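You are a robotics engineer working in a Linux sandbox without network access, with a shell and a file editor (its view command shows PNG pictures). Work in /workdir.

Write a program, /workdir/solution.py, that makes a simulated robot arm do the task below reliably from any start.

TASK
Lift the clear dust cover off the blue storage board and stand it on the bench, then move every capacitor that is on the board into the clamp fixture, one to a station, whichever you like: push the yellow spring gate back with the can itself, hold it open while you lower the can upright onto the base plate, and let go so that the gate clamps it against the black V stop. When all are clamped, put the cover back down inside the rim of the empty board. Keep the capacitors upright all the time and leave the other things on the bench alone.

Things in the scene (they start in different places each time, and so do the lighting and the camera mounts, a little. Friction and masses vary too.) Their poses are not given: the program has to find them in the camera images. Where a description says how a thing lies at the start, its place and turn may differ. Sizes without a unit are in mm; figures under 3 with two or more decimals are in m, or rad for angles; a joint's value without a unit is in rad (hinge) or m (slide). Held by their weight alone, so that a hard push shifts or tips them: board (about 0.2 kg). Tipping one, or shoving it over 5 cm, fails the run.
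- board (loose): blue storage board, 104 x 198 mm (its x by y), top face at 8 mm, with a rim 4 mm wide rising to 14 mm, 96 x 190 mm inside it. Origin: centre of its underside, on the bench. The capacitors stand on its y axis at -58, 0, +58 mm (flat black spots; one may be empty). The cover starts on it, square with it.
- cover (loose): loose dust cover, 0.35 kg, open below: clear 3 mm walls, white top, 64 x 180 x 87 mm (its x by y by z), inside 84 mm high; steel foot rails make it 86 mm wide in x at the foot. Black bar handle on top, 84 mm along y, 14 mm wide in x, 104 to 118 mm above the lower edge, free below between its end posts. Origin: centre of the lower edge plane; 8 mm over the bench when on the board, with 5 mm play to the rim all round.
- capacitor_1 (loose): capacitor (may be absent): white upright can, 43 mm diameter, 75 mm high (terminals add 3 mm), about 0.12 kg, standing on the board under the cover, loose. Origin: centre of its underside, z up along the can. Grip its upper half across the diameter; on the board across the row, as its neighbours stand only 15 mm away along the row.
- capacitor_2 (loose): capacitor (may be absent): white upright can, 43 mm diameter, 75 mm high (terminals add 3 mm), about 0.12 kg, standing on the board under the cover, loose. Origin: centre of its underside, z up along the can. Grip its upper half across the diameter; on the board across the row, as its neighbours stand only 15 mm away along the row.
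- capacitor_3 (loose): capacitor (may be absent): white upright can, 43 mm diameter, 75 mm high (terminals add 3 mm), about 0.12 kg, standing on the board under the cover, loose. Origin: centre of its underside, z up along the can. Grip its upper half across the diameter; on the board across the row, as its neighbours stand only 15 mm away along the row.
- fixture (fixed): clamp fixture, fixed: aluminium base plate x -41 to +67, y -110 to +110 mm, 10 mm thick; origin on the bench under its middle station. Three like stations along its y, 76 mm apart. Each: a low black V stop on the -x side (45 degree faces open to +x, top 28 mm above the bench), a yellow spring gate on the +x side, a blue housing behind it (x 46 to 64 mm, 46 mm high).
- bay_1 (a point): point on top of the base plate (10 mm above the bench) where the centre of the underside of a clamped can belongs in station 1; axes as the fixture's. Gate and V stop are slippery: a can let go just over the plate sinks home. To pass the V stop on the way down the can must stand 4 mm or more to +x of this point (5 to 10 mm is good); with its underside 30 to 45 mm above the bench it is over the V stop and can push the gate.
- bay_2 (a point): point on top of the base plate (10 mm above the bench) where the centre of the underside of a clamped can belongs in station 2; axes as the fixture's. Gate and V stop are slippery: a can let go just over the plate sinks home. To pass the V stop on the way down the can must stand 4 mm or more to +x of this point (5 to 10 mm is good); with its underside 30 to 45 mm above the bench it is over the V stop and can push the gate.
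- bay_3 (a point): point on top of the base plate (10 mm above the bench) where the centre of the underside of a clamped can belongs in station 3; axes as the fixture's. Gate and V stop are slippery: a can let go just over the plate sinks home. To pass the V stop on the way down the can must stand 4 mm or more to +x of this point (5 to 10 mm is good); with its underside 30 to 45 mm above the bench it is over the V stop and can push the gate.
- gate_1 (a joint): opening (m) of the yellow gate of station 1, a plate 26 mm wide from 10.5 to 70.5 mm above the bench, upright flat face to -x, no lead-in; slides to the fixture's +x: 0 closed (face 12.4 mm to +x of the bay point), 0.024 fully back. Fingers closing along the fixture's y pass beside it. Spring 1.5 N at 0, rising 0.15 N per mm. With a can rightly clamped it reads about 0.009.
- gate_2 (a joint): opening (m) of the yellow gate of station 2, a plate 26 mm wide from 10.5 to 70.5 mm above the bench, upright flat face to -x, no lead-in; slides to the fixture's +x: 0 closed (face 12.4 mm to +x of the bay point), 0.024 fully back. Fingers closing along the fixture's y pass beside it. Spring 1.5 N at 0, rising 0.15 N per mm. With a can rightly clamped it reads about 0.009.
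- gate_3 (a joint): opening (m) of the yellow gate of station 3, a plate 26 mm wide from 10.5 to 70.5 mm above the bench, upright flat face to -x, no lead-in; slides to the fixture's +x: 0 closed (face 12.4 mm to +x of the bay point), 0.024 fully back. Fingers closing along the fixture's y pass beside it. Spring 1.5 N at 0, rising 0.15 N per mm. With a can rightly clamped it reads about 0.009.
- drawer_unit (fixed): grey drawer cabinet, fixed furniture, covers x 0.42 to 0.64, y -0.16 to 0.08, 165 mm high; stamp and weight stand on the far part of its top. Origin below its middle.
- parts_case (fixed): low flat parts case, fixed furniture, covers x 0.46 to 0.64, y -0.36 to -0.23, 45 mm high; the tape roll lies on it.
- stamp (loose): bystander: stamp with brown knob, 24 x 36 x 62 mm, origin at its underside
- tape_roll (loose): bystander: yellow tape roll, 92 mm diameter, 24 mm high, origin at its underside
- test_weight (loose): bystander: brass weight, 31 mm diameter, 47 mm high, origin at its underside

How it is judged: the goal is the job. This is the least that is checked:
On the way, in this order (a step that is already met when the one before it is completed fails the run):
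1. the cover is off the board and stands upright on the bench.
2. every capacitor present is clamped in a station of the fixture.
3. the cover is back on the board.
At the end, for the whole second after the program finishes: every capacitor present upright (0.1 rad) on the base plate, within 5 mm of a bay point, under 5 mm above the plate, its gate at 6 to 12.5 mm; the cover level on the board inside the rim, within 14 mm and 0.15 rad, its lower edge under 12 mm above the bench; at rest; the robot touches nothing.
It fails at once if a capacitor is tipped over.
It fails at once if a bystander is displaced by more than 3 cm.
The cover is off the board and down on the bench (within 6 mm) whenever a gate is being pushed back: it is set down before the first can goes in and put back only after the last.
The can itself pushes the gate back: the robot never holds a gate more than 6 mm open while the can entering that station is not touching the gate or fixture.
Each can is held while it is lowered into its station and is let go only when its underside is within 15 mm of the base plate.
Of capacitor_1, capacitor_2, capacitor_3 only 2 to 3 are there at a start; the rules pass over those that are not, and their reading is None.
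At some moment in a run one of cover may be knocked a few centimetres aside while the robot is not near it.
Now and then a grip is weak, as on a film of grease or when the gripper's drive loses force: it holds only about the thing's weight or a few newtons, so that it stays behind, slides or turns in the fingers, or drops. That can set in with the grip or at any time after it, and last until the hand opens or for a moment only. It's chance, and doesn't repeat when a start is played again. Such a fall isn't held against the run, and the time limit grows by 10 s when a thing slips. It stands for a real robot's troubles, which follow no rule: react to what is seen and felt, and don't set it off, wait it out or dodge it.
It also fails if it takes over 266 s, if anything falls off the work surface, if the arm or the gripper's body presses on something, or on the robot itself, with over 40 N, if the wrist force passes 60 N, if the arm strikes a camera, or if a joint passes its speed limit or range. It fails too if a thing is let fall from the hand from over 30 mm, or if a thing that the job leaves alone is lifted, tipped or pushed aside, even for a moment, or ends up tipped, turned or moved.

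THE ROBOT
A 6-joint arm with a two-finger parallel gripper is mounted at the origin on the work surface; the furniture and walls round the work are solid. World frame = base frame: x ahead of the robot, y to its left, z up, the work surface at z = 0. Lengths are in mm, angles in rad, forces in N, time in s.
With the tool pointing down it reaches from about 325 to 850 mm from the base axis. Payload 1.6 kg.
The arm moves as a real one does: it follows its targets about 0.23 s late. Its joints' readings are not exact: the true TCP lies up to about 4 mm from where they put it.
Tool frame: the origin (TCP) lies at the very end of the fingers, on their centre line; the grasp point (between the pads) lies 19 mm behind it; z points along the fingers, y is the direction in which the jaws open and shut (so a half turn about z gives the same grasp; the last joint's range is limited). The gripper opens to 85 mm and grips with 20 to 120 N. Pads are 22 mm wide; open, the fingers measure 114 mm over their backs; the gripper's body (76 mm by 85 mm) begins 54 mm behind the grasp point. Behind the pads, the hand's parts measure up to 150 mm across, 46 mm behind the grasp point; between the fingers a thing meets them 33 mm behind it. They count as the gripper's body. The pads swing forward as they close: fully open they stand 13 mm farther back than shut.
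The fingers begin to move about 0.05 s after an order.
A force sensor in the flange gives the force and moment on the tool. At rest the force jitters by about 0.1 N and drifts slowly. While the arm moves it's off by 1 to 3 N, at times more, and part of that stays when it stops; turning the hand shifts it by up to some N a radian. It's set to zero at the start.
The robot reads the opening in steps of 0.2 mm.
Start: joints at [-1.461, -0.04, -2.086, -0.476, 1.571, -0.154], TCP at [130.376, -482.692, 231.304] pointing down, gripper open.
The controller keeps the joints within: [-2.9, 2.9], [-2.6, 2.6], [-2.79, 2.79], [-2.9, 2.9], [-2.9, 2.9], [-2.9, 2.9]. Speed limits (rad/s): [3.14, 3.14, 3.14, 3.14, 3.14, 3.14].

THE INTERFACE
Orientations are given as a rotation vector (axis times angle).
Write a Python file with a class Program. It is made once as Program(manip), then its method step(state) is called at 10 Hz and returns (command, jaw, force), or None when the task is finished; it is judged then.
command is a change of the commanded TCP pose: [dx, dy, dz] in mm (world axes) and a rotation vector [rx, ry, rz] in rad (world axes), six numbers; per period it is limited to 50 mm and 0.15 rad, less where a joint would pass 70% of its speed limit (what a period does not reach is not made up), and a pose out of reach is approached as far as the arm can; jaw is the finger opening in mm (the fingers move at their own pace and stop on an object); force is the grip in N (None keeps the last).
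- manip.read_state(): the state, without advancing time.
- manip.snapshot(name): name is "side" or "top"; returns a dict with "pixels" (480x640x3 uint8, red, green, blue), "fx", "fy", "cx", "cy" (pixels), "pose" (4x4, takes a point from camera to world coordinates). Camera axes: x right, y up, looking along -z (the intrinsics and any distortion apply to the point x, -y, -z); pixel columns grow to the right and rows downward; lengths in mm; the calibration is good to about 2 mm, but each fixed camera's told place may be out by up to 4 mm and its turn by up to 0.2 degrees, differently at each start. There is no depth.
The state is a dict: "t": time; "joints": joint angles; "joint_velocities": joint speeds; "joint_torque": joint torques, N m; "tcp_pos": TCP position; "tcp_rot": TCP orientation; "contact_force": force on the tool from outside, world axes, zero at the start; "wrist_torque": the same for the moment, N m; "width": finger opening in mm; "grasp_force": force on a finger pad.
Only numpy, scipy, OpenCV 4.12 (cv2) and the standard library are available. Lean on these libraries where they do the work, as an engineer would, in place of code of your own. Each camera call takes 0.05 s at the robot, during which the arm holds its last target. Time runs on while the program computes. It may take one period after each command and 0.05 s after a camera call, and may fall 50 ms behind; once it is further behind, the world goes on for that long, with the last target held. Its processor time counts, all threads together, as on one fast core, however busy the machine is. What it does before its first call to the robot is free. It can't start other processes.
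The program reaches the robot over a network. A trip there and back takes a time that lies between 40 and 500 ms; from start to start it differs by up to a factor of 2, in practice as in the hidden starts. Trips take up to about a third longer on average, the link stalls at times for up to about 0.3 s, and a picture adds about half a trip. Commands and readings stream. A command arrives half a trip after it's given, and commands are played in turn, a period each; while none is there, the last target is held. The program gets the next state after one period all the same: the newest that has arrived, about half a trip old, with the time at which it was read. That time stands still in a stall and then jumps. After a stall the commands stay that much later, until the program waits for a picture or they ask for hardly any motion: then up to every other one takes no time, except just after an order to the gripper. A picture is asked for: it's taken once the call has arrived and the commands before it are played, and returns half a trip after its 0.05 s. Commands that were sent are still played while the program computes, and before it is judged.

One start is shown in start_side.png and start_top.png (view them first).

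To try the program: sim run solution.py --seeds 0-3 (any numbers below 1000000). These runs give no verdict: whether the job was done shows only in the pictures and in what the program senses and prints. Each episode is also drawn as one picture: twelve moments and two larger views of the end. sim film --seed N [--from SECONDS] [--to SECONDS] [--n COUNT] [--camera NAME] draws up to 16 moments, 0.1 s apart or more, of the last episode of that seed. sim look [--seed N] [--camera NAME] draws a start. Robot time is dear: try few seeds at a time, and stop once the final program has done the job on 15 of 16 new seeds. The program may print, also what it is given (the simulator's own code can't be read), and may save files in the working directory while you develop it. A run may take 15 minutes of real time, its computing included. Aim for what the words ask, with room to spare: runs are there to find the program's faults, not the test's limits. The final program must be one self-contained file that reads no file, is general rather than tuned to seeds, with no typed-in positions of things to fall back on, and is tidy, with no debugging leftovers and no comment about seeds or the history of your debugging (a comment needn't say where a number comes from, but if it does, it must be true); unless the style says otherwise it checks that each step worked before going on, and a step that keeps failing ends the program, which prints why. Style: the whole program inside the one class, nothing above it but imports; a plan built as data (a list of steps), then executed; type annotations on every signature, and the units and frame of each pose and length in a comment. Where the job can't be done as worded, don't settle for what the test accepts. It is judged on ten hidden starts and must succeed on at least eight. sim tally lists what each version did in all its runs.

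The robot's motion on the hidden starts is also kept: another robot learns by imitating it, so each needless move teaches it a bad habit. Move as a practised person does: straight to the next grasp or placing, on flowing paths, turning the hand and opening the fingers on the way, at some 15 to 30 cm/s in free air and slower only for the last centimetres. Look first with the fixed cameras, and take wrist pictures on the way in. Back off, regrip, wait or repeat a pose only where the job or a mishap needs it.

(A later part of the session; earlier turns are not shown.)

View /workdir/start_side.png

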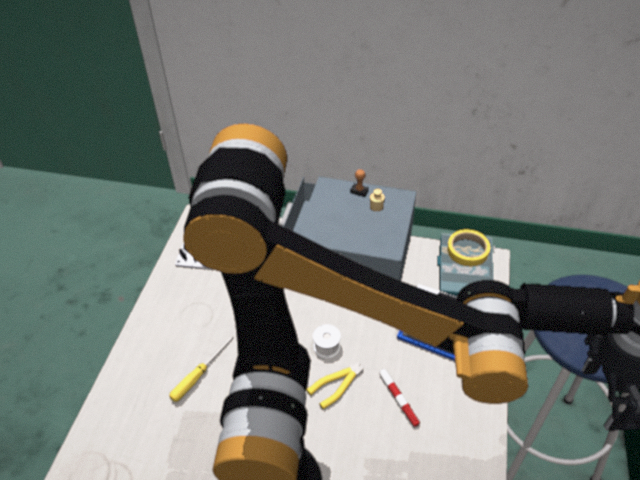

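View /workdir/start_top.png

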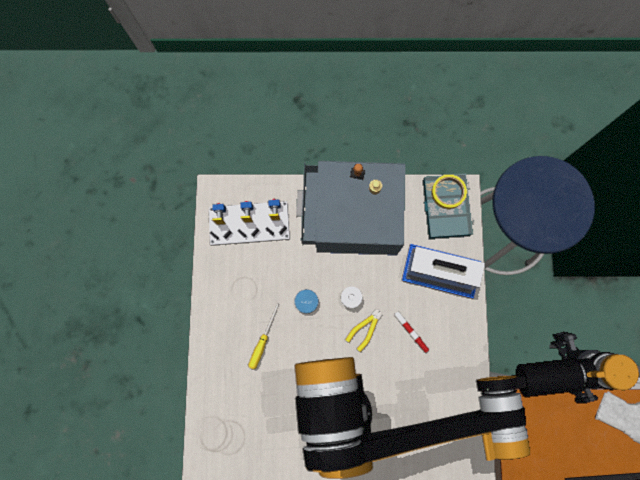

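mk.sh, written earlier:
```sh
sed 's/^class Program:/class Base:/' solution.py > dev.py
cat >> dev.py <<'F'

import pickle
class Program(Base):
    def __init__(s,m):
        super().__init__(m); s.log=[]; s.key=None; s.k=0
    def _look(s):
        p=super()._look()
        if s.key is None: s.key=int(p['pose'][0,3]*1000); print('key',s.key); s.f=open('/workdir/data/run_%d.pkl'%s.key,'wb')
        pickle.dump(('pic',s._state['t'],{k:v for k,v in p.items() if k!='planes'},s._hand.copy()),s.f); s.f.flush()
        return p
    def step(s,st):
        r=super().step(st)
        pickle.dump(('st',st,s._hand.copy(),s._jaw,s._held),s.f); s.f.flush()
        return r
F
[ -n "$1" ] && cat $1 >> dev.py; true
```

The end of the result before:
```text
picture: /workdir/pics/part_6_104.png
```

```bash
cd /workdir; sed -n 288,590p solution.py
```

View /workdir/pics/part_6_104.png

```text
            if stop is None or stop - down[2] < 3:
                break
            # It stopped high: on the rim, unless it has slid down in the fingers.
            self._look()
            miss = self._track_cover(seat + [0, 0, 3, 0]) - seat
            if np.hypot(*miss[:2]) + 90 * abs(miss[3]) < 4:
                break
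            yield from self._move([self.Leg(self._hand + 18 * self.UP, self.NEAR)])
        else:
            raise self.Mishap("it keeps landing on the rim")
        yield from self._let_go(50.0)
        yield from self._move([self.Leg(self._hand + 60 * self.UP, self.FAST)])
        self._look()
        self._cover = self._track_cover(seat, 7.0)

    def _close_on(self, underside: float, width: float) -> Action:
        """Grip a thing of this width (mm) whose underside is at this height (mm, world)."""
        self._jaw = 0.0
        yield from self._wait(lambda: self._state["width"] < width + 3)
        yield from self._wait(lambda: self._state["grasp_force"] > self.WEAK_GRIP, 0.5)
        if abs(self._state["width"] - width) > 4:
            raise self.Mishap(f"the fingers closed to {self._state['width']:.0f} mm")
        self._held, self._regripping = width, False
        self._hang = self._read_height() - underside

    def _regrip(self) -> Action:
        """Stand the weakly held thing down where it is, open the fingers and take it anew."""
        width, self._regripping = self._held, True
        underside = self.BOARD_TOP if self._over_board(self._hand[:4], (1.0, 1.0)) else 0.0
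        down = np.r_[self._hand[:2], underside + self._hang - 1, self._hand[3:]]
        if self._hand[2] > down[2] + 20:
            # Quickly only as far as shut fingers would stay above it, should it slide out.
            top = self.CAN_HEIGHT if width == self.CAN_WIDTH else self.COVER_HEIGHT
            above = np.r_[down[:2], underside + top + self.GRASP_BEHIND_TCP + 7, down[3:]]
            yield from self._move([self.Leg(above, self.FAST)])
            yield from self._settle()
            stop = yield from self._lower([self.Leg(down, self.FEEL)])
            if stop is not None and stop > down[2] + 18 and width == self.CAN_WIDTH:
                down[1] += 45  # it has met something beside the lane: go past that
                yield from self._lower([
                    self.Leg(self._hand + 10 * self.UP, self.NEAR, 4.0),
                    self.Leg(np.r_[down[:2], stop + 10, down[3:]], self.NEAR, 8.0),
                    self.Leg(down, self.FEEL)])
        self._held, self._jaw = None, width + 24
        yield from self._move([self.Leg(down, self.SLOW)])
        yield from self._wait(lambda: self._state["width"] > width + 10)
        yield from self._close_on(underside, width)

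    def _let_go(self, opening: float) -> Action:
        """Open the fingers to this width (mm), looking meanwhile, until they are off the thing."""
        width, self._held, self._jaw = self._held or 0.0, None, opening
        yield
        self._look()
        yield from self._wait(lambda: self._manip.read_state()["width"] > width + 5)

    def _recover_cover(self) -> Action:
        """Move out of the camera's way and find where the cover is now."""
        view = np.array([self._lane_x(), 60.0, 190.0, -np.pi / 2, 0.0])  # hand pose, in the lane
        yield from self._stand_clear(view)
        self._cover = self._find_cover(self._cover[2])
        height = self.BOARD_TOP if self._over_board(self._cover, (70.0, 164.0)) else 0.0
        self._cover = self._track_cover(np.r_[self._cover[:2], height, self._cover[3]])
        if self._can_count and not self._over_board(self._cover, self.COVER_FOOT):
            self._board = self._track_board()

    def _recover_cans(self) -> Action:
        """Move over the parked cover, out of the camera's way, and find every can again."""
        yield from self._stand_clear(self._handle_pose(self._cover) + 70 * self.UP)
        self._board = self._track_board()
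        self._clamped = {station for station in self.STATIONS if self._is_clamped(station)}
        self._cans = [can for can in self._find_cans(self._spot_can_tops())
                      if all(np.linalg.norm((can - self._bay(y))[:2]) > 20 for y in self._clamped)]
        missing = self._can_count - len(self._cans) - len(self._clamped)
        if missing > 0:
            raise self.Mishap(f"{missing} of the cans cannot be seen standing upright")

    def _stand_clear(self, view: np.ndarray) -> Action:
        """Put down whatever is held, go to a hand pose and look."""
        if self._held:
            yield from self._lower([self.Leg(np.r_[self._hand[:2], self._hang, self._hand[3:]],
                                             self.FEEL)])
            yield from self._let_go(60.0)
        self._jaw = self._jaw or 60.0
        yield from self._move(self._route(view, view[2]))
        yield from self._settle()
        self._look()

    # ---------------------------------------------------------------- geometry

    def _over_board(self, thing: np.ndarray, size: tuple[float, float]) -> bool:
        """Whether a rectangle (sides in mm) at a thing pose overlaps the board."""
        a, b = (((float(pose[0]), float(pose[1])), sides, float(np.degrees(pose[3])))
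                for pose, sides in ((thing, size), (self._board, self.BOARD_SIZE)))
        return cv2.rotatedRectangleIntersection(a, b)[0] != cv2.INTERSECT_NONE

    def _bay(self, station: float) -> np.ndarray:
        """Thing pose of a can clamped in the station (its y, mm, fixture frame)."""
        point = self._to_world(np.array([0, station, self.PLATE_TOP]), self._fixture)
        return np.r_[point, self._fixture[3]]

    def _is_tight(self, station: float) -> bool:
        """Whether a hand closing along the fixture's y would meet the drawer at this station."""
        return bool(self._bay(station)[1] - self.HAND_HALF_WIDTH < self.CABINET_Y[1] + 5)

    def _can_grip(self, can: np.ndarray, station: float) -> np.ndarray:
        """Hand pose that grips the can (a thing pose) along its x, as the station needs it held.

        Beside the drawer the hand will turn its narrow side to it. It then holds the can by
        its top, so that the finger on the gate's side stays above the gate.
        """
        tight = self._is_tight(station)
        height = self.CAN_HEIGHT - (2 if tight else 18)
        backwards = tight if can[2] > 0 else can[0] > self._lane_x() + 15
        return np.r_[can[:3] + self._offset(can) + [0, 0, height], can[3] - np.pi / 2,
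                     -self.LEAN if backwards else self.LEAN]

    def _station_heading(self, station: float, lean: float) -> float:
        """Heading (rad) at a station: jaws beside the gate, or leaning away from the drawer."""
        return np.copysign(np.pi / 2, lean) if self._is_tight(station) else self._fixture[3]

    def _handle_pose(self, cover: np.ndarray, height: float = HANDLE_HEIGHT) -> np.ndarray:
        """Hand pose `height` mm over the cover's origin, with the least turn the wrist allows."""
        point = cover[:3] + self._offset(cover) + [0, 0, height]
        point[:2] *= max(1.0, self.INNER_REACH / np.hypot(*point[:2]))
        bearing = np.arctan2(point[1], point[0])
        swing = bearing - np.arctan2(self._hand[1], self._hand[0])
        easiest = np.clip(self._hand[3] + swing / 2, bearing - 1.2, bearing + 0.8)
        return np.r_[point, easiest + self._half_turn(cover[3] - np.pi / 2 - easiest), 0.0]

    def _place_of(self, thing: np.ndarray) -> str:
        """The work place that a thing pose belongs to."""
        if thing[1] > 0:
            return "fixture"
        return "board" if self._over_board(thing, (1.0, 1.0)) else "bench"

    def _offset(self, thing: np.ndarray) -> np.ndarray:
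        """Arm minus camera coordinates (mm, world) near a thing pose, as well as it is known."""
        return self._offsets.get(self._place_of(thing), self._offsets.get("board", np.zeros(3)))

    def _can_stand_here(self) -> bool:
        """Whether the held thing can be stood down straight below the hand."""
        x, y = self._hand[:2]
        if self._held == self.CAN_WIDTH:
            return bool(y < self.CABINET_Y[0] or x < self._lane_x() + 50)
        origin = self._cover + np.r_[self._offset(self._cover), 0]
        return bool(np.hypot(x - origin[0], y - origin[1]) < 5)

    def _lane_x(self) -> float:
        """World x (mm) of the lane along which the hand passes in front of the cabinet."""
        return self.CABINET_FRONT - self.HAND_HALF_WIDTH - 5

    def _tcp(self, hand: np.ndarray) -> tuple[np.ndarray, Rotation]:
        """TCP position (mm, world) and attitude for a hand pose."""
        attitude = Rotation.from_euler("ZYX", [hand[3], hand[4], np.pi])
        return hand[:3] + attitude.apply([0, 0, self.GRASP_BEHIND_TCP]), attitude

    def _read_height(self) -> float:
        """World z (mm) of the grasp point by the arm's latest reading."""
        return float(self._hand[2] + self._state["tcp_pos"][2] - self._tcp(self._hand)[0][2])

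    @staticmethod
    def _to_world(points: np.ndarray, thing: np.ndarray) -> np.ndarray:
        """Points (mm) from the frame of a thing pose to the world."""
        cos, sin = np.cos(thing[3]), np.sin(thing[3])
        return points @ np.array([[cos, sin, 0], [-sin, cos, 0], [0, 0, 1]]) + thing[:3]

    @staticmethod
    def _half_turn(angle: float) -> float:
        """The angle (rad) within a quarter turn of zero that is the same but for half turns."""
        return (angle + np.pi / 2) % np.pi - np.pi / 2

    # ---------------------------------------------------------------- motion

    def _route(self, goal: np.ndarray, height: float, blend: float = 0.0) -> list[Leg]:
        """Legs up to a height (mm), across by the lane if the cabinet is between, and down."""
        up, over = self._hand.copy(), goal.copy()
        up[2], over[2] = max(up[2], height), max(over[2], height)
        legs = [self.Leg(up, self.FAST, 22.0)]
        if self._held:  # straight up, so that a thing that slides out is left standing
            legs = [self._lift_off(), self.Leg(up, self.FAST, 12.0)]
        right, left = self.CABINET_Y  # mm, world; the hand turns while it is in the lane
        if max(up[1], over[1]) > right - 10 and min(up[1], over[1]) < left + 10:
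            for end in (up, over):
                y = np.clip(end[1], right - 40, left + 80)
                legs.append(self.Leg(np.r_[self._lane_x(), y, end[2:]], self.FAST, 55.0))
        if over[2] > goal[2]:
            legs.append(self.Leg(over, self.FAST, 45.0))
        return legs + [self.Leg(goal, self.FAST, blend)]

    def _lift_off(self) -> Leg:
        """The gentle first centimetre up with a thing in the hand."""
        return self.Leg(self._hand + 10 * self.UP, 1.5 * self.FEEL)

    def _length(self, change: np.ndarray) -> np.ndarray:
        """Path length (mm) of changes of the hand pose: the shift or the turn, if that is more."""
        return np.maximum(np.linalg.norm(change[..., :3], axis=-1),
                          np.linalg.norm(change[..., 3:], axis=-1) * self.TURN_LENGTH)

    def _round_corners(self, legs: Sequence[Leg]) -> tuple[np.ndarray, np.ndarray]:
        """Hand poses about 1 mm apart along the legs, and the speed (mm/s) allowed at each."""
        corners, kept = [self._hand], []
        for leg in legs:
            if self._length(leg.pose - corners[-1]) > 0.2:
                corners.append(leg.pose)
                kept.append(leg)
        spans = np.r_[self._length(np.diff(corners, axis=0)), 0.0]
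        path, speeds = [self._hand[None]], [np.zeros(1)]
        for i, leg in enumerate(kept):
            start = path[-1][-1]
            blend = min(leg.blend, self._length(leg.pose - start), 0.6 * spans[i + 1])
            enter = leg.pose + (corners[i] - leg.pose) * blend / spans[i]
            if self._length(enter - start) > 1e-3:
                path.append(np.linspace(start, enter, int(self._length(enter - start)) + 3)[1:])
                speeds.append(np.full(len(path[-1]), leg.speed))
            if blend > 0:
                leave = leg.pose + (corners[i + 2] - leg.pose) * blend / spans[i + 1]
                u = np.linspace(0, 1, int(2 * blend) + 4)[1:, None]
                path.append((1 - u) ** 2 * enter + 2 * u * (1 - u) * leg.pose + u ** 2 * leave)
                speeds.append(np.full(len(u), min(leg.speed, kept[i + 1].speed)))
        return np.vstack(path), np.concatenate(speeds)

    def _trajectory(self, legs: Sequence[Leg]) -> np.ndarray:
        """Hand poses, one per period, through the legs within the acceleration limit."""
        poses, speed = self._round_corners(legs)
        if len(poses) < 3:
            return poses[-1:]
        steps = np.maximum(self._length(np.diff(poses, axis=0)), 1e-6)
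        direction = np.diff(poses[:, :3], axis=0) / steps[:, None]
        curvature = np.linalg.norm(np.diff(direction, axis=0), axis=1) / steps[1:]
        speed[1:-1] = np.minimum(speed[1:-1], np.sqrt(self.ACCELERATION / (curvature + 1e-9)))
        wrist = np.abs(np.diff(poses[:, 3] - np.arctan2(poses[:, 1], poses[:, 0])))
        speed[1:] = np.minimum(speed[1:], self.WRIST_RATE * steps / (wrist + 1e-9))
        speed[-1] = 0.0
        ramp = 2 * self.ACCELERATION * np.r_[0, np.cumsum(steps)]
        speeding_up = np.minimum.accumulate(speed ** 2 - ramp) + ramp
        slowing_down = np.minimum.accumulate((speed ** 2 + ramp)[::-1])[::-1] - ramp
        speed = np.sqrt(np.minimum(speeding_up, slowing_down).clip(1.0))
        times = np.r_[0, np.cumsum(2 * steps / (speed[1:] + speed[:-1]))]
        ticks = np.linspace(0, times[-1], int(np.ceil(times[-1] / self.PERIOD)) + 1)[1:]
        return np.column_stack([np.interp(ticks, times, column) for column in poses.T])

    def _move(self, legs: Sequence[Leg], jaw: Optional[float] = None) -> Action:
        """Follow the legs, setting the opening `jaw` (mm) once the hand is clear of the things."""
        for pose in self._trajectory(legs):
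            self._check_hand()
            self._hand = pose
            if jaw is not None and pose[2] > self.TRAVEL_HEIGHT - 10:
                self._jaw = jaw
            yield

    def _lower(self, legs: Sequence[Leg]) -> Action:
        """Follow legs that end in a descent and come to rest, early if the held thing lands.

        Returns the grasp point's height (mm, world) where it landed, or None if it did not.
        """
        poses, top = self._trajectory(legs), self._hand[2]
        for i in range(len(poses) + 12):
            support = self._forces[-1][2] - min(force[2] for force in self._forces)
            if self._hand[2] < top - 2 and support > 8:
                height = self._read_height()
                self._hand = np.r_[self._hand[:2], height, self._hand[3:]]
                for _ in range(4):
                    yield
                return height
            self._check_hand()
            if i >= len(poses) and self._has_arrived():
                break
            self._hand = poses[min(i, len(poses) - 1)]
            top = max(top, self._hand[2])
            yield
        return None

    def _has_arrived(self) -> bool:
        """Whether the arm has caught up with its target and all but stopped."""
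        lag = np.linalg.norm(self._tcp(self._hand)[0] - self._state["tcp_pos"])
        return bool(lag < 4 and np.abs(self._state["joint_velocities"]).max() < 0.05)

    def _settle(self) -> Action:
        """Wait for the arm to arrive."""
        yield from self._wait(self._has_arrived)

    def _wait(self, done: Callable[[], bool], timeout: float = 1.5) -> Action:
        """Hold still until `done` is true, for `timeout` s at the most."""
        for _ in range(round(timeout / self.PERIOD)):
            self._check_hand()
            if done():
                return
            yield

    def _check_hand(self) -> None:
        """Raise a mishap if the held thing has left the fingers or is about to."""
        if not self._held:
            return
        if self._state["width"] < self._held - 7:
            self._held = None
            raise self.Mishap("it slipped out of the fingers")
        weak = self._state["grasp_force"] < self.WEAK_GRIP
        if weak and not self._regripping and self._can_stand_here():
            raise self.WeakGrip("the grip has gone weak")

    # ---------------------------------------------------------------- vision

    def _build_shapes(self) -> None:
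```

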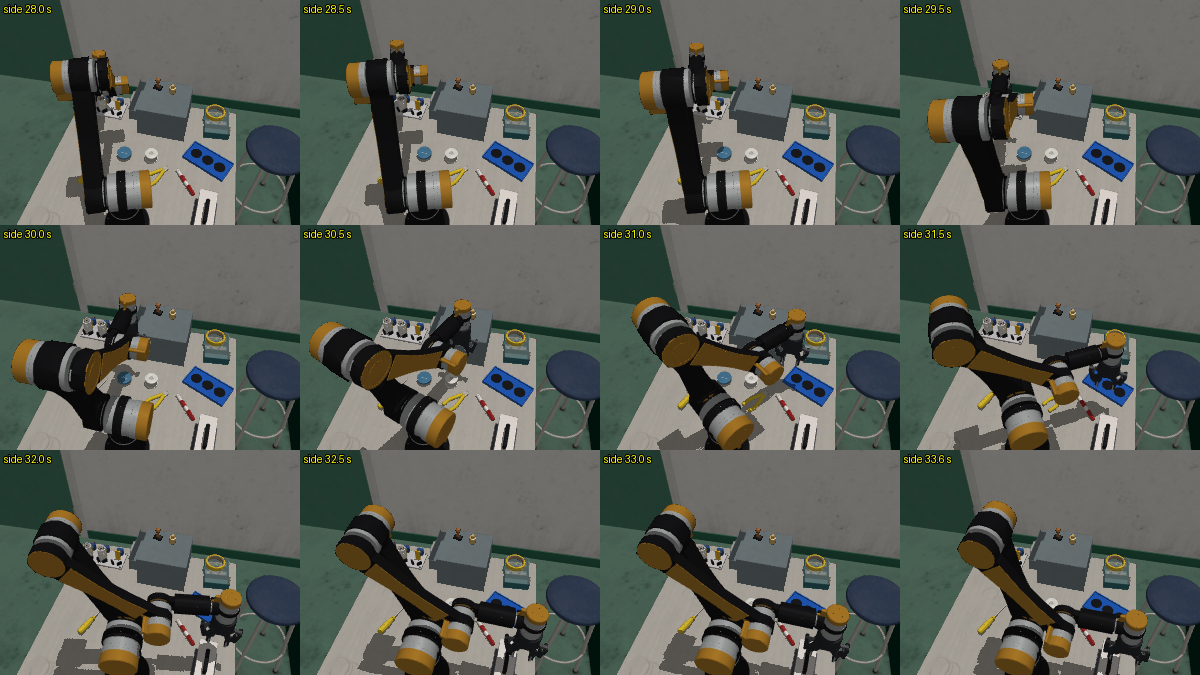

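```bash
cd /workdir; sim film --seed 104 --from 8 --to 33.6 --n 16 --camera top; cp pics/$(ls -t pics | head -1) /tmp/a.png; sh mk.sh; sim run dev.py --seeds 104
```

View /tmp/a.png

```text
picture: /workdir/pics/part_7_104.png
seed 104: stopped at 38.38 s: the force at the wrist passed 60 N (38.38 s, 0.07 s of it while the program computed)
  peaks (forces smoothed over 0.04 s; joint_speed as a share of its limit): {'wrist_N': 61.75, 'joint_speed': 0.36}
  printed:
    key 180858
    12.1 s: could not clamp a can: the grip has gone weak.
seed 104 drawn, picture: /workdir/pics/film_50_104.png
1 run
```

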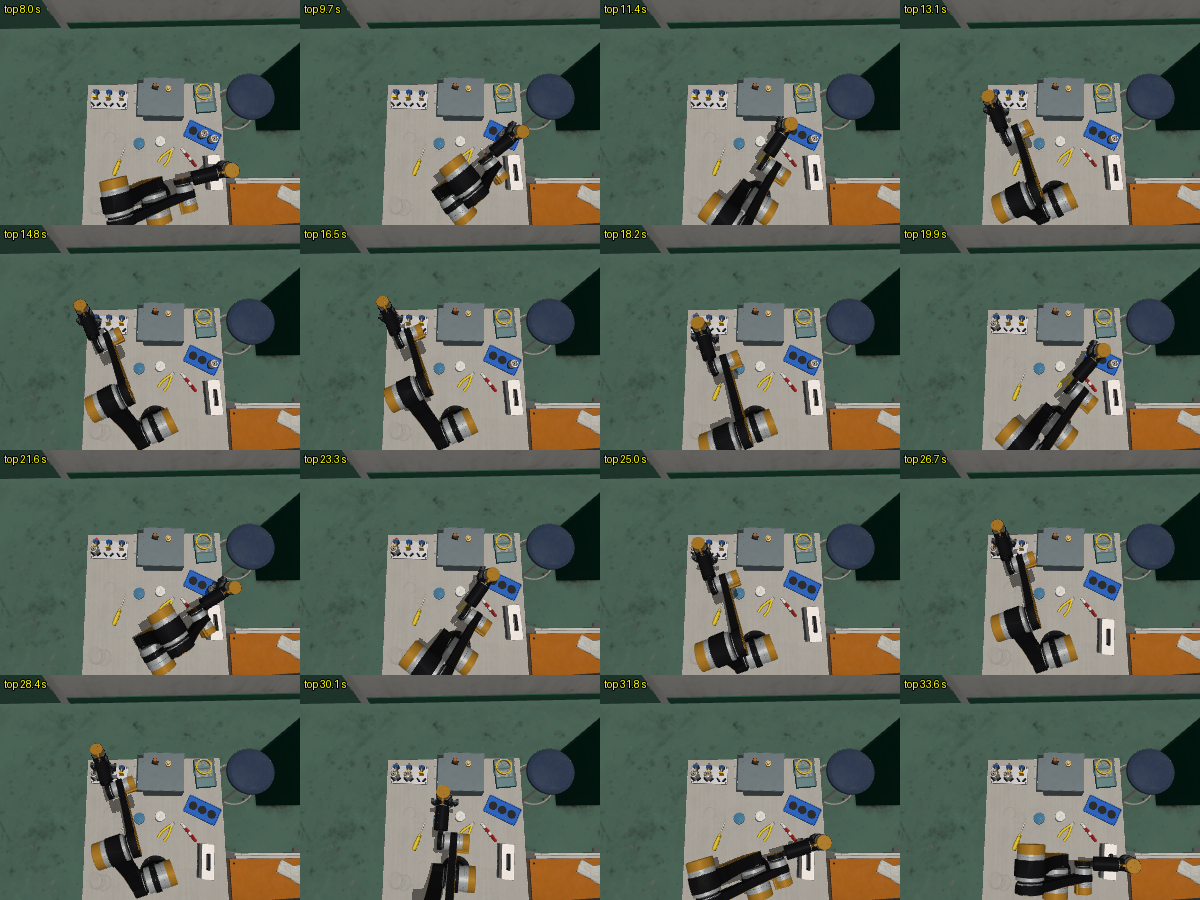

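```bash
cd /workdir; python3 lg.py 180858 35 39; cat lg.py off.py; python3 -c "
import lg,off,numpy as np
L=lg.load(180858)
pics=[e for e in L if e[0]=='pic']
for e in pics[-3:]:
    off.look(e[2]); 
    try: c=off.P._find_cover(0.0); print(e[1],c,np.hypot(*c[:2]),e[3])
    except Exception as x: print(e[1],x)
st=[e for e in L if e[0]=='st']
for e in st[-8:]: print(e[1]['joints'].round(3), e[1]['joint_torque'].round(1))
"
```

```text
35.00 [346.   23.8 135.5] [345.  -80.5 153. ] [-1.7  2.7  0.1] [ 0.1 -0.7 -0.7] w50.0 g0.0 50.0
35.10 [346.4  -2.6 135.4] [ 345. -107.  153.] [-1.8  3.   1.1] [ 0.  -0.6 -0.5] w50.0 g0.0 50.0
35.20 [347.  -28.7 135.9] [ 345.  -133.6  153. ] [-1.5  2.2  0.4] [-0.1 -0.6 -0.6] w50.0 g0.0 50.0
35.30 [347.5 -54.8 136.1] [ 344.  -159.8  153. ] [-1.8  3.8  0.3] [-0.1 -0.4 -0.4] w50.0 g0.0 50.0
35.40 [347.  -80.9 135.3] [ 337.6 -182.1  153. ] [-1.8  2.8 -1. ] [ 0.1 -0.4 -0.7] w50.0 g0.0 50.0
35.50 [ 346.6 -107.3  134.7] [ 325.6 -200.1  153. ] [ 0.3  2.1 -0.4] [ 0.  -0.3 -0.5] w50.0 g0.0 50.0
35.60 [ 345.6 -133.4  134.8] [ 307.5 -214.7  153. ] [0.3 2.4 0.1] [-0.1 -0.5 -0.5] w50.0 g0.0 50.0
35.70 [ 341.1 -158.8  134.8] [ 283.7 -225.8  153. ] [-1.1  1.5 -0.4] [-0.4 -0.3 -0.4] w50.0 g0.0 50.0
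35.80 [ 333.5 -180.3  135.4] [ 259.3 -236.1  153. ] [0.2 3.5 0.2] [-0.3 -0.4 -0.5] w50.0 g0.0 50.0
35.90 [ 320.5 -198.6  135.5] [ 234.8 -246.4  153. ] [-1.   2.3 -0.3] [-0.1 -0.4 -0.5] w50.0 g0.0 50.0
36.00 [ 302.3 -214.2  136. ] [ 210.4 -256.7  153. ] [-0.2  1.1 -0.2] [-0.2 -0.3 -0.4] w50.0 g0.0 50.0
36.10 [ 280.7 -227.2  136.2] [ 186. -267.  153.] [-0.4  2.1 -0.2] [-0.  -0.1 -0.5] w50.0 g0.0 50.0
36.20 [ 257.6 -238.8  136.3] [ 161.5 -277.3  153. ] [-1.7  1.4  0.9] [-0.2  0.1 -0.5] w50.0 g0.0 50.0
36.30 [ 234.2 -249.5  136.3] [ 137.1 -287.5  153. ] [-1.4  1.8 -0.1] [ 0.1  0.1 -0.5] w50.0 g0.0 50.0
36.40 [ 210.2 -260.2  136.3] [ 112.7 -297.8  153. ] [-0.3  1.6 -0.1] [ 0.   0.  -0.3] w50.0 g0.0 50.0
36.50 [ 186.  -270.8  136.2] [  90.9 -307.   153. ] [0.6 2.2 0.1] [ 0.  -0.1 -0.3] w50.0 g0.0 50.0
36.60 [ 161.7 -281.3  136.1] [  75.2 -313.6  153. ] [-0.2  1.7  0.7] [-0.   0.1 -0.5] w50.0 g0.0 50.0
36.70 [ 137.7 -291.6  136. ] [  65.8 -317.6  153. ] [-0.3  2.8 -1.8] [-0.   0.  -0.2] w50.0 g0.0 50.0
36.80 [ 114.3 -301.1  136. ] [  62.6 -318.9  153. ] [-0.6  1.  -0.1] [-0.5  0.  -0.4] w50.0 g0.0 50.0
36.90 [  95.  -307.5  135. ] [  62.6 -318.9  153. ] [-0.3  1.5  0.8] [-0.1  0.3 -0.3] w50.0 g0.0 50.0
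37.00 [  80.9 -312.2  134.4] [  62.6 -318.9  153. ] [-0.2  2.7  0.1] [-0.1  0.3 -0.5] w50.0 g0.0 50.0
37.10 [  72.  -315.5  134.5] [  62.6 -318.9  153. ] [-1.3  2.4  0.3] [ 0.   0.3 -0.5] w50.0 g0.0 50.0
37.20 [  67.3 -317.5  134.5] [  62.6 -318.9  153. ] [-0.2  1.7 -0.6] [ 0.1  0.1 -0.3] w50.0 g0.0 50.0
37.30 [  64.9 -318.4  134.5] [  62.6 -318.9  153. ] [-0.4  1.8 -0.6] [-0.   0.1 -0.3] w50.0 g0.0 50.0
PIC
37.40 [  63.8 -318.9  134.5] [  62.4 -318.9  150.4] [-0.3  2.1 -0.2] [ 0.1 -0.1 -0.3] w50.0 g0.0 85.0
37.67 [  62.9 -319.3  134.5] [  62.3 -319.   142.9] [-0.2  2.3 -0.4] [ 0.  -0.1 -0.4] w50.0 g0.0 85.0
37.77 [  62.7 -319.7  134.5] [  62.3 -319.   132. ] [-0.4  2.4 -0.3] [ 0.1 -0.  -0.4] w60.7 g0.0 85.0
37.87 [  62.7 -320.9  133.7] [  62.3 -319.   121.1] [-0.7  1.9  0.9] [-0.1  0.1 -0.4] w74.6 g0.0 85.0
37.97 [  63.4 -320.7  128.7] [  62.3 -319.   113.6] [-0.8  2.3  1. ] [ 0.1 -0.1 -0.4] w84.8 g0.0 85.0
38.07 [  63.8 -320.9  121. ] [  62.3 -319.   111. ] [-1.   1.5  0.8] [-0.1  0.2 -0.5] w85.1 g0.0 85.0
38.17 [  63.7 -320.9  112. ] [  62.3 -319.   111. ] [-1.4  2.1 -0.1] [-0.1  0.1 -0.4] w85.1 g0.0 0.0
38.27 [  63.7 -322.5  105.8] [  62.3 -319.   111. ] [ 0.3  7.4 28.6] [24.1 -0.8  0. ] w85.1 g13.4 0.0
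import pickle,sys,numpy as np
np.set_printoptions(suppress=True,linewidth=200,precision=1)
def load(k):
    f=open('data/run_%s.pkl'%k,'rb');o=[]
    while 1:
        try:o.append(pickle.load(f))
        except Exception:return o
if __name__=='__main__':
  for e in load(sys.argv[1]):
    if e[0]=='st':
        st=e[1]
        if float(sys.argv[2])<=st['t']<=float(sys.argv[3]): print('%.2f'%st['t'],st['tcp_pos'],e[2][:3],st['contact_force'],st['wrist_torque']*10,'w%.1f g%.1f'%(st['width'],st['grasp_force']),e[3])
    elif float(sys.argv[2])<=e[1]<=float(sys.argv[3]): print('PIC')
import pickle,glob,time,numpy as np,cv2,io,contextlib
from solution import Program
from lg import load
np.set_printoptions(suppress=True,precision=3,linewidth=200)
class M:
    def snapshot(s,n): return s.p
m=M();P=Program(m)
def look(p): m.p=p; P._look()
def draw(shape,pose,w=48,h=40,k=5):
    pts,n,c=P._outline(shape,pose);uv=P._project(P._to_world(pts,pose));u,v=uv.mean(0).astype(int)
    im=cv2.copyMakeBorder(P._picture['pixels'],100,100,100,100,0)
    im=cv2.resize(im[v-h+100:v+h+100,u-w+100:u+w+100,::-1],None,fx=k,fy=k,interpolation=cv2.INTER_CUBIC)
    for q in uv: cv2.circle(im,tuple(np.round((q-[u-w,v-h]+.5)*k-.5).astype(int).tolist()),1,(0,0,255),-1)
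    return im
if __name__=='__main__':
    ims=[]
    for f in sorted(glob.glob('data/run_*')):
        ev=[e for e in load(f[9:-4]) if e[0]=='pic'];look(ev[0][2]);P._board=P._find_cover(8.)*[1,1,0,1];P._bare_bench=P._find_bare_bench()
        look(ev[1][2]);g=P._grid(0.);P._bare_bench|=P._find_bare_bench()&(np.arctan2(g[...,1],g[...,0])<np.arctan2(ev[1][3][1],ev[1][3][0])-.55);P._choose_parking()
        if f[9:-4] in('183685','181314','193735'):
            look(ev[-4][2]);B=P._track_board();r=[draw(P._board_shape,B)]
            for e,z in((ev[-2],36),(ev[-1],8)): look(e[2]);r.append(draw(P._cover_shape,P._track_cover(B+[0,0,z,0])))
            ims.append(np.hstack(r))
    cv2.imwrite('a.png',np.vstack(ims))
25.7083 the cover is not to be seen standing upright
32.3667 [  51.7   -274.3      0.       1.502] 279.1296831223795 [543.562 267.896  71.129  -0.049   0.17 ]
37.4 [  51.3   -274.3      0.       1.505] 279.05587254168296 [  62.622 -318.91   153.      -0.069    0.   ]
[-1.611 -0.416 -2.694 -0.707  1.571 -1.543] [-1.6 -0.6 17.7 -5.   0.3 -0.3]
[-1.614 -0.415 -2.693 -0.707  1.571 -1.546] [-1.7 -0.5 17.7 -5.   0.3 -0.3]
[-1.614 -0.413 -2.693 -0.71   1.571 -1.546] [-1.8 -0.2 14.9 -5.1  0.4 -0.3]
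[-1.614 -0.405 -2.695 -0.722  1.571 -1.546] [-1.7  0.9 10.8 -4.8  0.4 -0.3]
[-1.613 -0.384 -2.705 -0.752  1.572 -1.546] [-1.7  1.1 11.3 -5.   0.3 -0.3]
[-1.613 -0.349 -2.719 -0.802  1.574 -1.547] [-1.7 -0.  10.8 -5.   0.3 -0.4]
[-1.613 -0.303 -2.735 -0.863  1.574 -1.547] [-1.7 -1.7 10.6 -5.1  0.3 -0.3]
[-1.613 -0.262 -2.747 -0.922  1.574 -1.547] [-1.7  3.6  2.1 -1.   0.3 -0.3]
```

```bash
cd /workdir; cat > kin.py <<'E'
import lg,numpy as np
from scipy.optimize import least_squares
from scipy.spatial.transform import Rotation as R
st=[e[1] for e in lg.load(180858) if e[0]=='st']
q=np.array([s['joints'] for s in st]);p=np.array([s['tcp_pos'] for s in st]);z=R.from_rotvec([s['tcp_rot'] for s in st]).as_matrix()[:,:,2]
def fk(x,q,z):
    h,a,b,d5,L,d4=x
    t1=q[:,1];t2=t1-q[:,2];t3=t2+q[:,3]
    return t1,t2,t3
# find sign convention by linear regression
import itertools
best=[]
for s2,s3 in itertools.product((1,-1),repeat=2):
    t1=q[:,1];t2=t1+s2*q[:,2];t3=t2+s3*q[:,3]
    c,s=np.cos(q[:,0]),np.sin(q[:,0]);er=np.c_[c,s,0*c];et=np.c_[-s,c,0*c];ez=np.c_[0*c,0*c,1+0*c]
    for sg in (1,-1):
        cols=[ez,et,z]+[er*sg*np.sin(t)[:,None]+ez*np.cos(t)[:,None] for t in(t1,t2,t3)]
        A=np.stack([k.ravel() for k in cols],1);x,res,*_=np.linalg.lstsq(A,p.ravel(),rcond=None)
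        print(s2,s3,sg,x,np.sqrt(np.mean((A@x-p.ravel())**2)))
E
python3 kin.py; cat ext.py e1.py | head -80
```

View /workdir/pics/film_49_103.png

View /workdir/pics/film_49_105.png

```text
1 1 1 [-1397.1   176.  -1318.8   182.8  -363.7   227.3] 122.03850968137846
1 1 -1 [-1204.3   188.3 -1510.   -187.6   332.   -230.4] 128.07324564417794
1 -1 1 [-1208.2   154.1  -978.8   531.2   276.8  -476.1] 109.50828843441576
1 -1 -1 [-1007.9   178.5 -1357.1  -327.4  -143.1   338.6] 125.80911741024357
-1 1 1 [243.8  76.6 222.1 367.2 343.5 203.3] 2.1960179529856046e-13
-1 1 -1 [ 341.4   86.4   70.7 -322.9 -159.7 -312.4] 44.4468112509011
-1 -1 1 [ 220.1   83.1  121.7  379.1  625.1 -103.1] 19.57411199009324
-1 -1 -1 [ -19.5   98.2 -112.4 -337.5 -581.4   86.8] 58.85312420560718
    n=0; fake=0; drop=0; did=set()
    def _close_on(s,u,w):
        yield from super()._close_on(u,w); s.n+=1; s.t0=s._state['t']
        if s.n in s.SLID: s._hang-=s.SLID[s.n]; print('inject slid')
    _step=step
    def step(s,st):
        st=dict(st)
        if s._held:
            for name,n,cond in s.FAULTS:
                if s.n>=n and (name,n) not in s.did and not s.drop and cond(s,st):
                    s.did.add((name,n)); print('inject',name,round(st['t'],1))
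                    if name=='weak': s.fake=1
                    else: s.drop=2
        if s.fake: st['grasp_force']=3.; s.fake-=1
        r=s._step(st)
        if s.drop and r: s.drop-=1; r=(r[0],st['width']+5,r[2])
        return r
    def _track_cover(s,g,*a):
        p=super()._track_cover(g,*a)
        if s.RIM and abs(g[2]-36)<1: s.RIM=0; p=p+[8,0,0,0]; print('inject rim')
        return p
    n=0; fake=0; drop=0; did=set()
    def _close_on(s,u,w):
        yield from super()._close_on(u,w); s.n+=1; s.t0=s._state['t']
        if s.n in s.SLID: s._hang-=s.SLID[s.n]; print('inject slid')
    _step=step
    def step(s,st):
        st=dict(st)
        if s._held:
            for name,n,cond in s.FAULTS:
                if s.n==n and (name,n) not in s.did and cond(s,st):
                    s.did.add((name,n)); print('inject',name,round(st['t'],1))
                    if name=='weak': s.fake=1
                    else: s.drop=2
        if s.fake: st['grasp_force']=3.; s.fake-=1
        r=s._step(st)
        if s.drop and r: s.drop-=1; r=(r[0],st['width']+5,r[2])
        return r
    def _track_cover(s,g):
        p=super()._track_cover(g)
        if s.RIM and abs(g[2]-36)<1: s.RIM=0; p=p+[8,0,0,0]; print('inject rim')
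        return p
    RIM=1; SLID={5:-0, 6:18, 7:8}
    FAULTS=[('weak',1,lambda s,st:st['t']>s.t0+.28),('weak',3,lambda s,st:st['t']>s.t0+.28),('weak',4,lambda s,st:st['tcp_pos'][1]>-60)]
```

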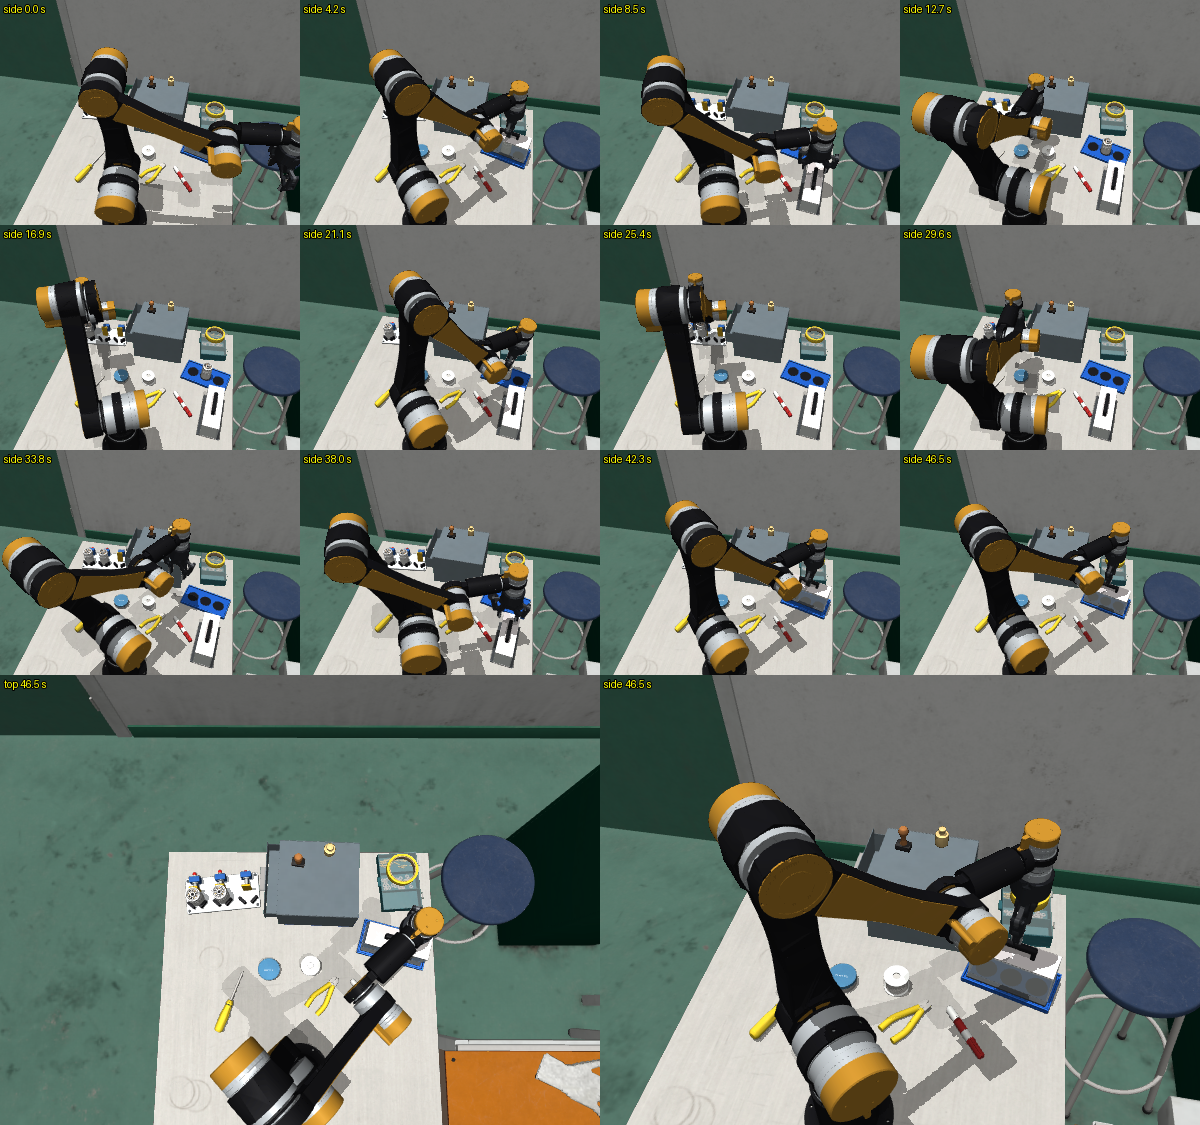

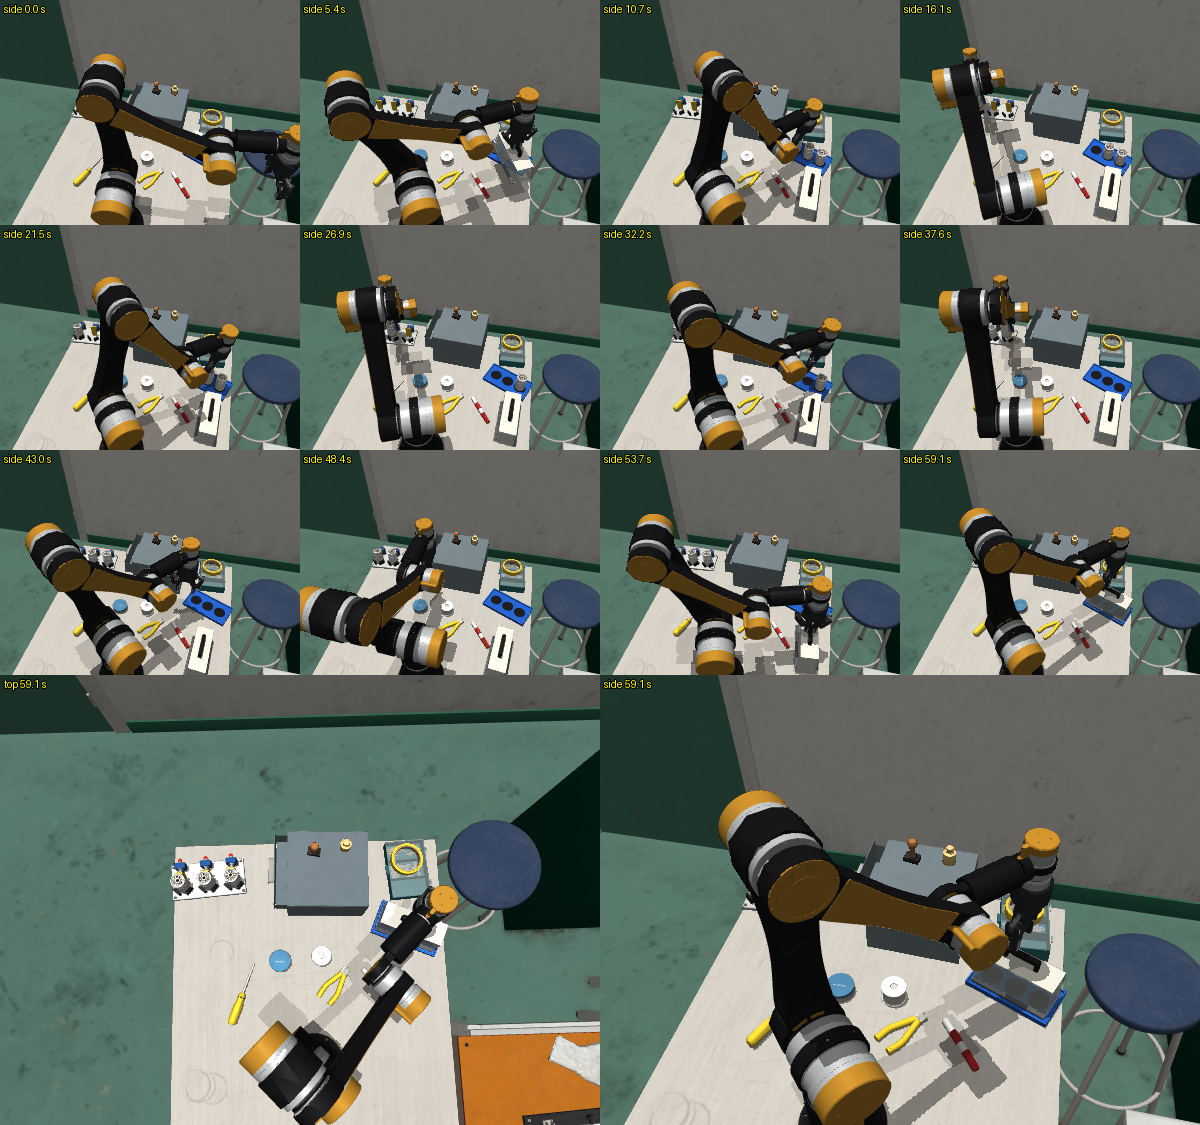

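```bash
cd /workdir; cat > k2.py <<'E'
import numpy as np
h,d4,L,a,b,d5=243.8,76.6,203.1,367.2,343.5,203.3
def q3(r,z,phi):
    rp=np.sqrt(r*r-d4*d4); w=np.array([rp,z])+L*np.array([np.sin(phi),np.cos(phi)])+d5*np.array([-np.cos(phi),np.sin(phi)])-[0,h]
    return np.arccos((w@w-a*a-b*b)/(2*a*b))
for r in (337,330,325,310,295,280,265,250):
    print(r,[round(q3(r,111,p),3) for p in (0,.05,.1,.15,.2,.25,.3,.35)], round(q3(r,111,max(0,(325-r)/270)),3),round(q3(r,153,max(0,(325-r)/270)),3))
E
python3 k2.py
```

```text
337 [np.float64(2.741), np.float64(2.7), np.float64(2.659), np.float64(2.617), np.float64(2.575), np.float64(2.532), np.float64(2.489), np.float64(2.446)] 2.741 2.669
330 [np.float64(2.759), np.float64(2.718), np.float64(2.677), np.float64(2.635), np.float64(2.593), np.float64(2.55), np.float64(2.507), np.float64(2.465)] 2.759 2.684
325 [np.float64(2.772), np.float64(2.731), np.float64(2.689), np.float64(2.647), np.float64(2.605), np.float64(2.563), np.float64(2.52), np.float64(2.478)] 2.772 2.695
310 [np.float64(2.809), np.float64(2.768), np.float64(2.726), np.float64(2.684), np.float64(2.642), np.float64(2.6), np.float64(2.558), np.float64(2.516)] 2.763 2.68
295 [np.float64(2.845), np.float64(2.803), np.float64(2.761), np.float64(2.719), np.float64(2.678), np.float64(2.636), np.float64(2.594), np.float64(2.553)] 2.752 2.663
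280 [np.float64(2.878), np.float64(2.836), np.float64(2.794), np.float64(2.753), np.float64(2.711), np.float64(2.67), np.float64(2.629), np.float64(2.588)] 2.739 2.645
265 [np.float64(2.907), np.float64(2.865), np.float64(2.824), np.float64(2.783), np.float64(2.743), np.float64(2.702), np.float64(2.662), np.float64(2.622)] 2.725 2.628
250 [np.float64(2.931), np.float64(2.891), np.float64(2.851), np.float64(2.811), np.float64(2.772), np.float64(2.732), np.float64(2.693), np.float64(2.654)] 2.711 2.61
```

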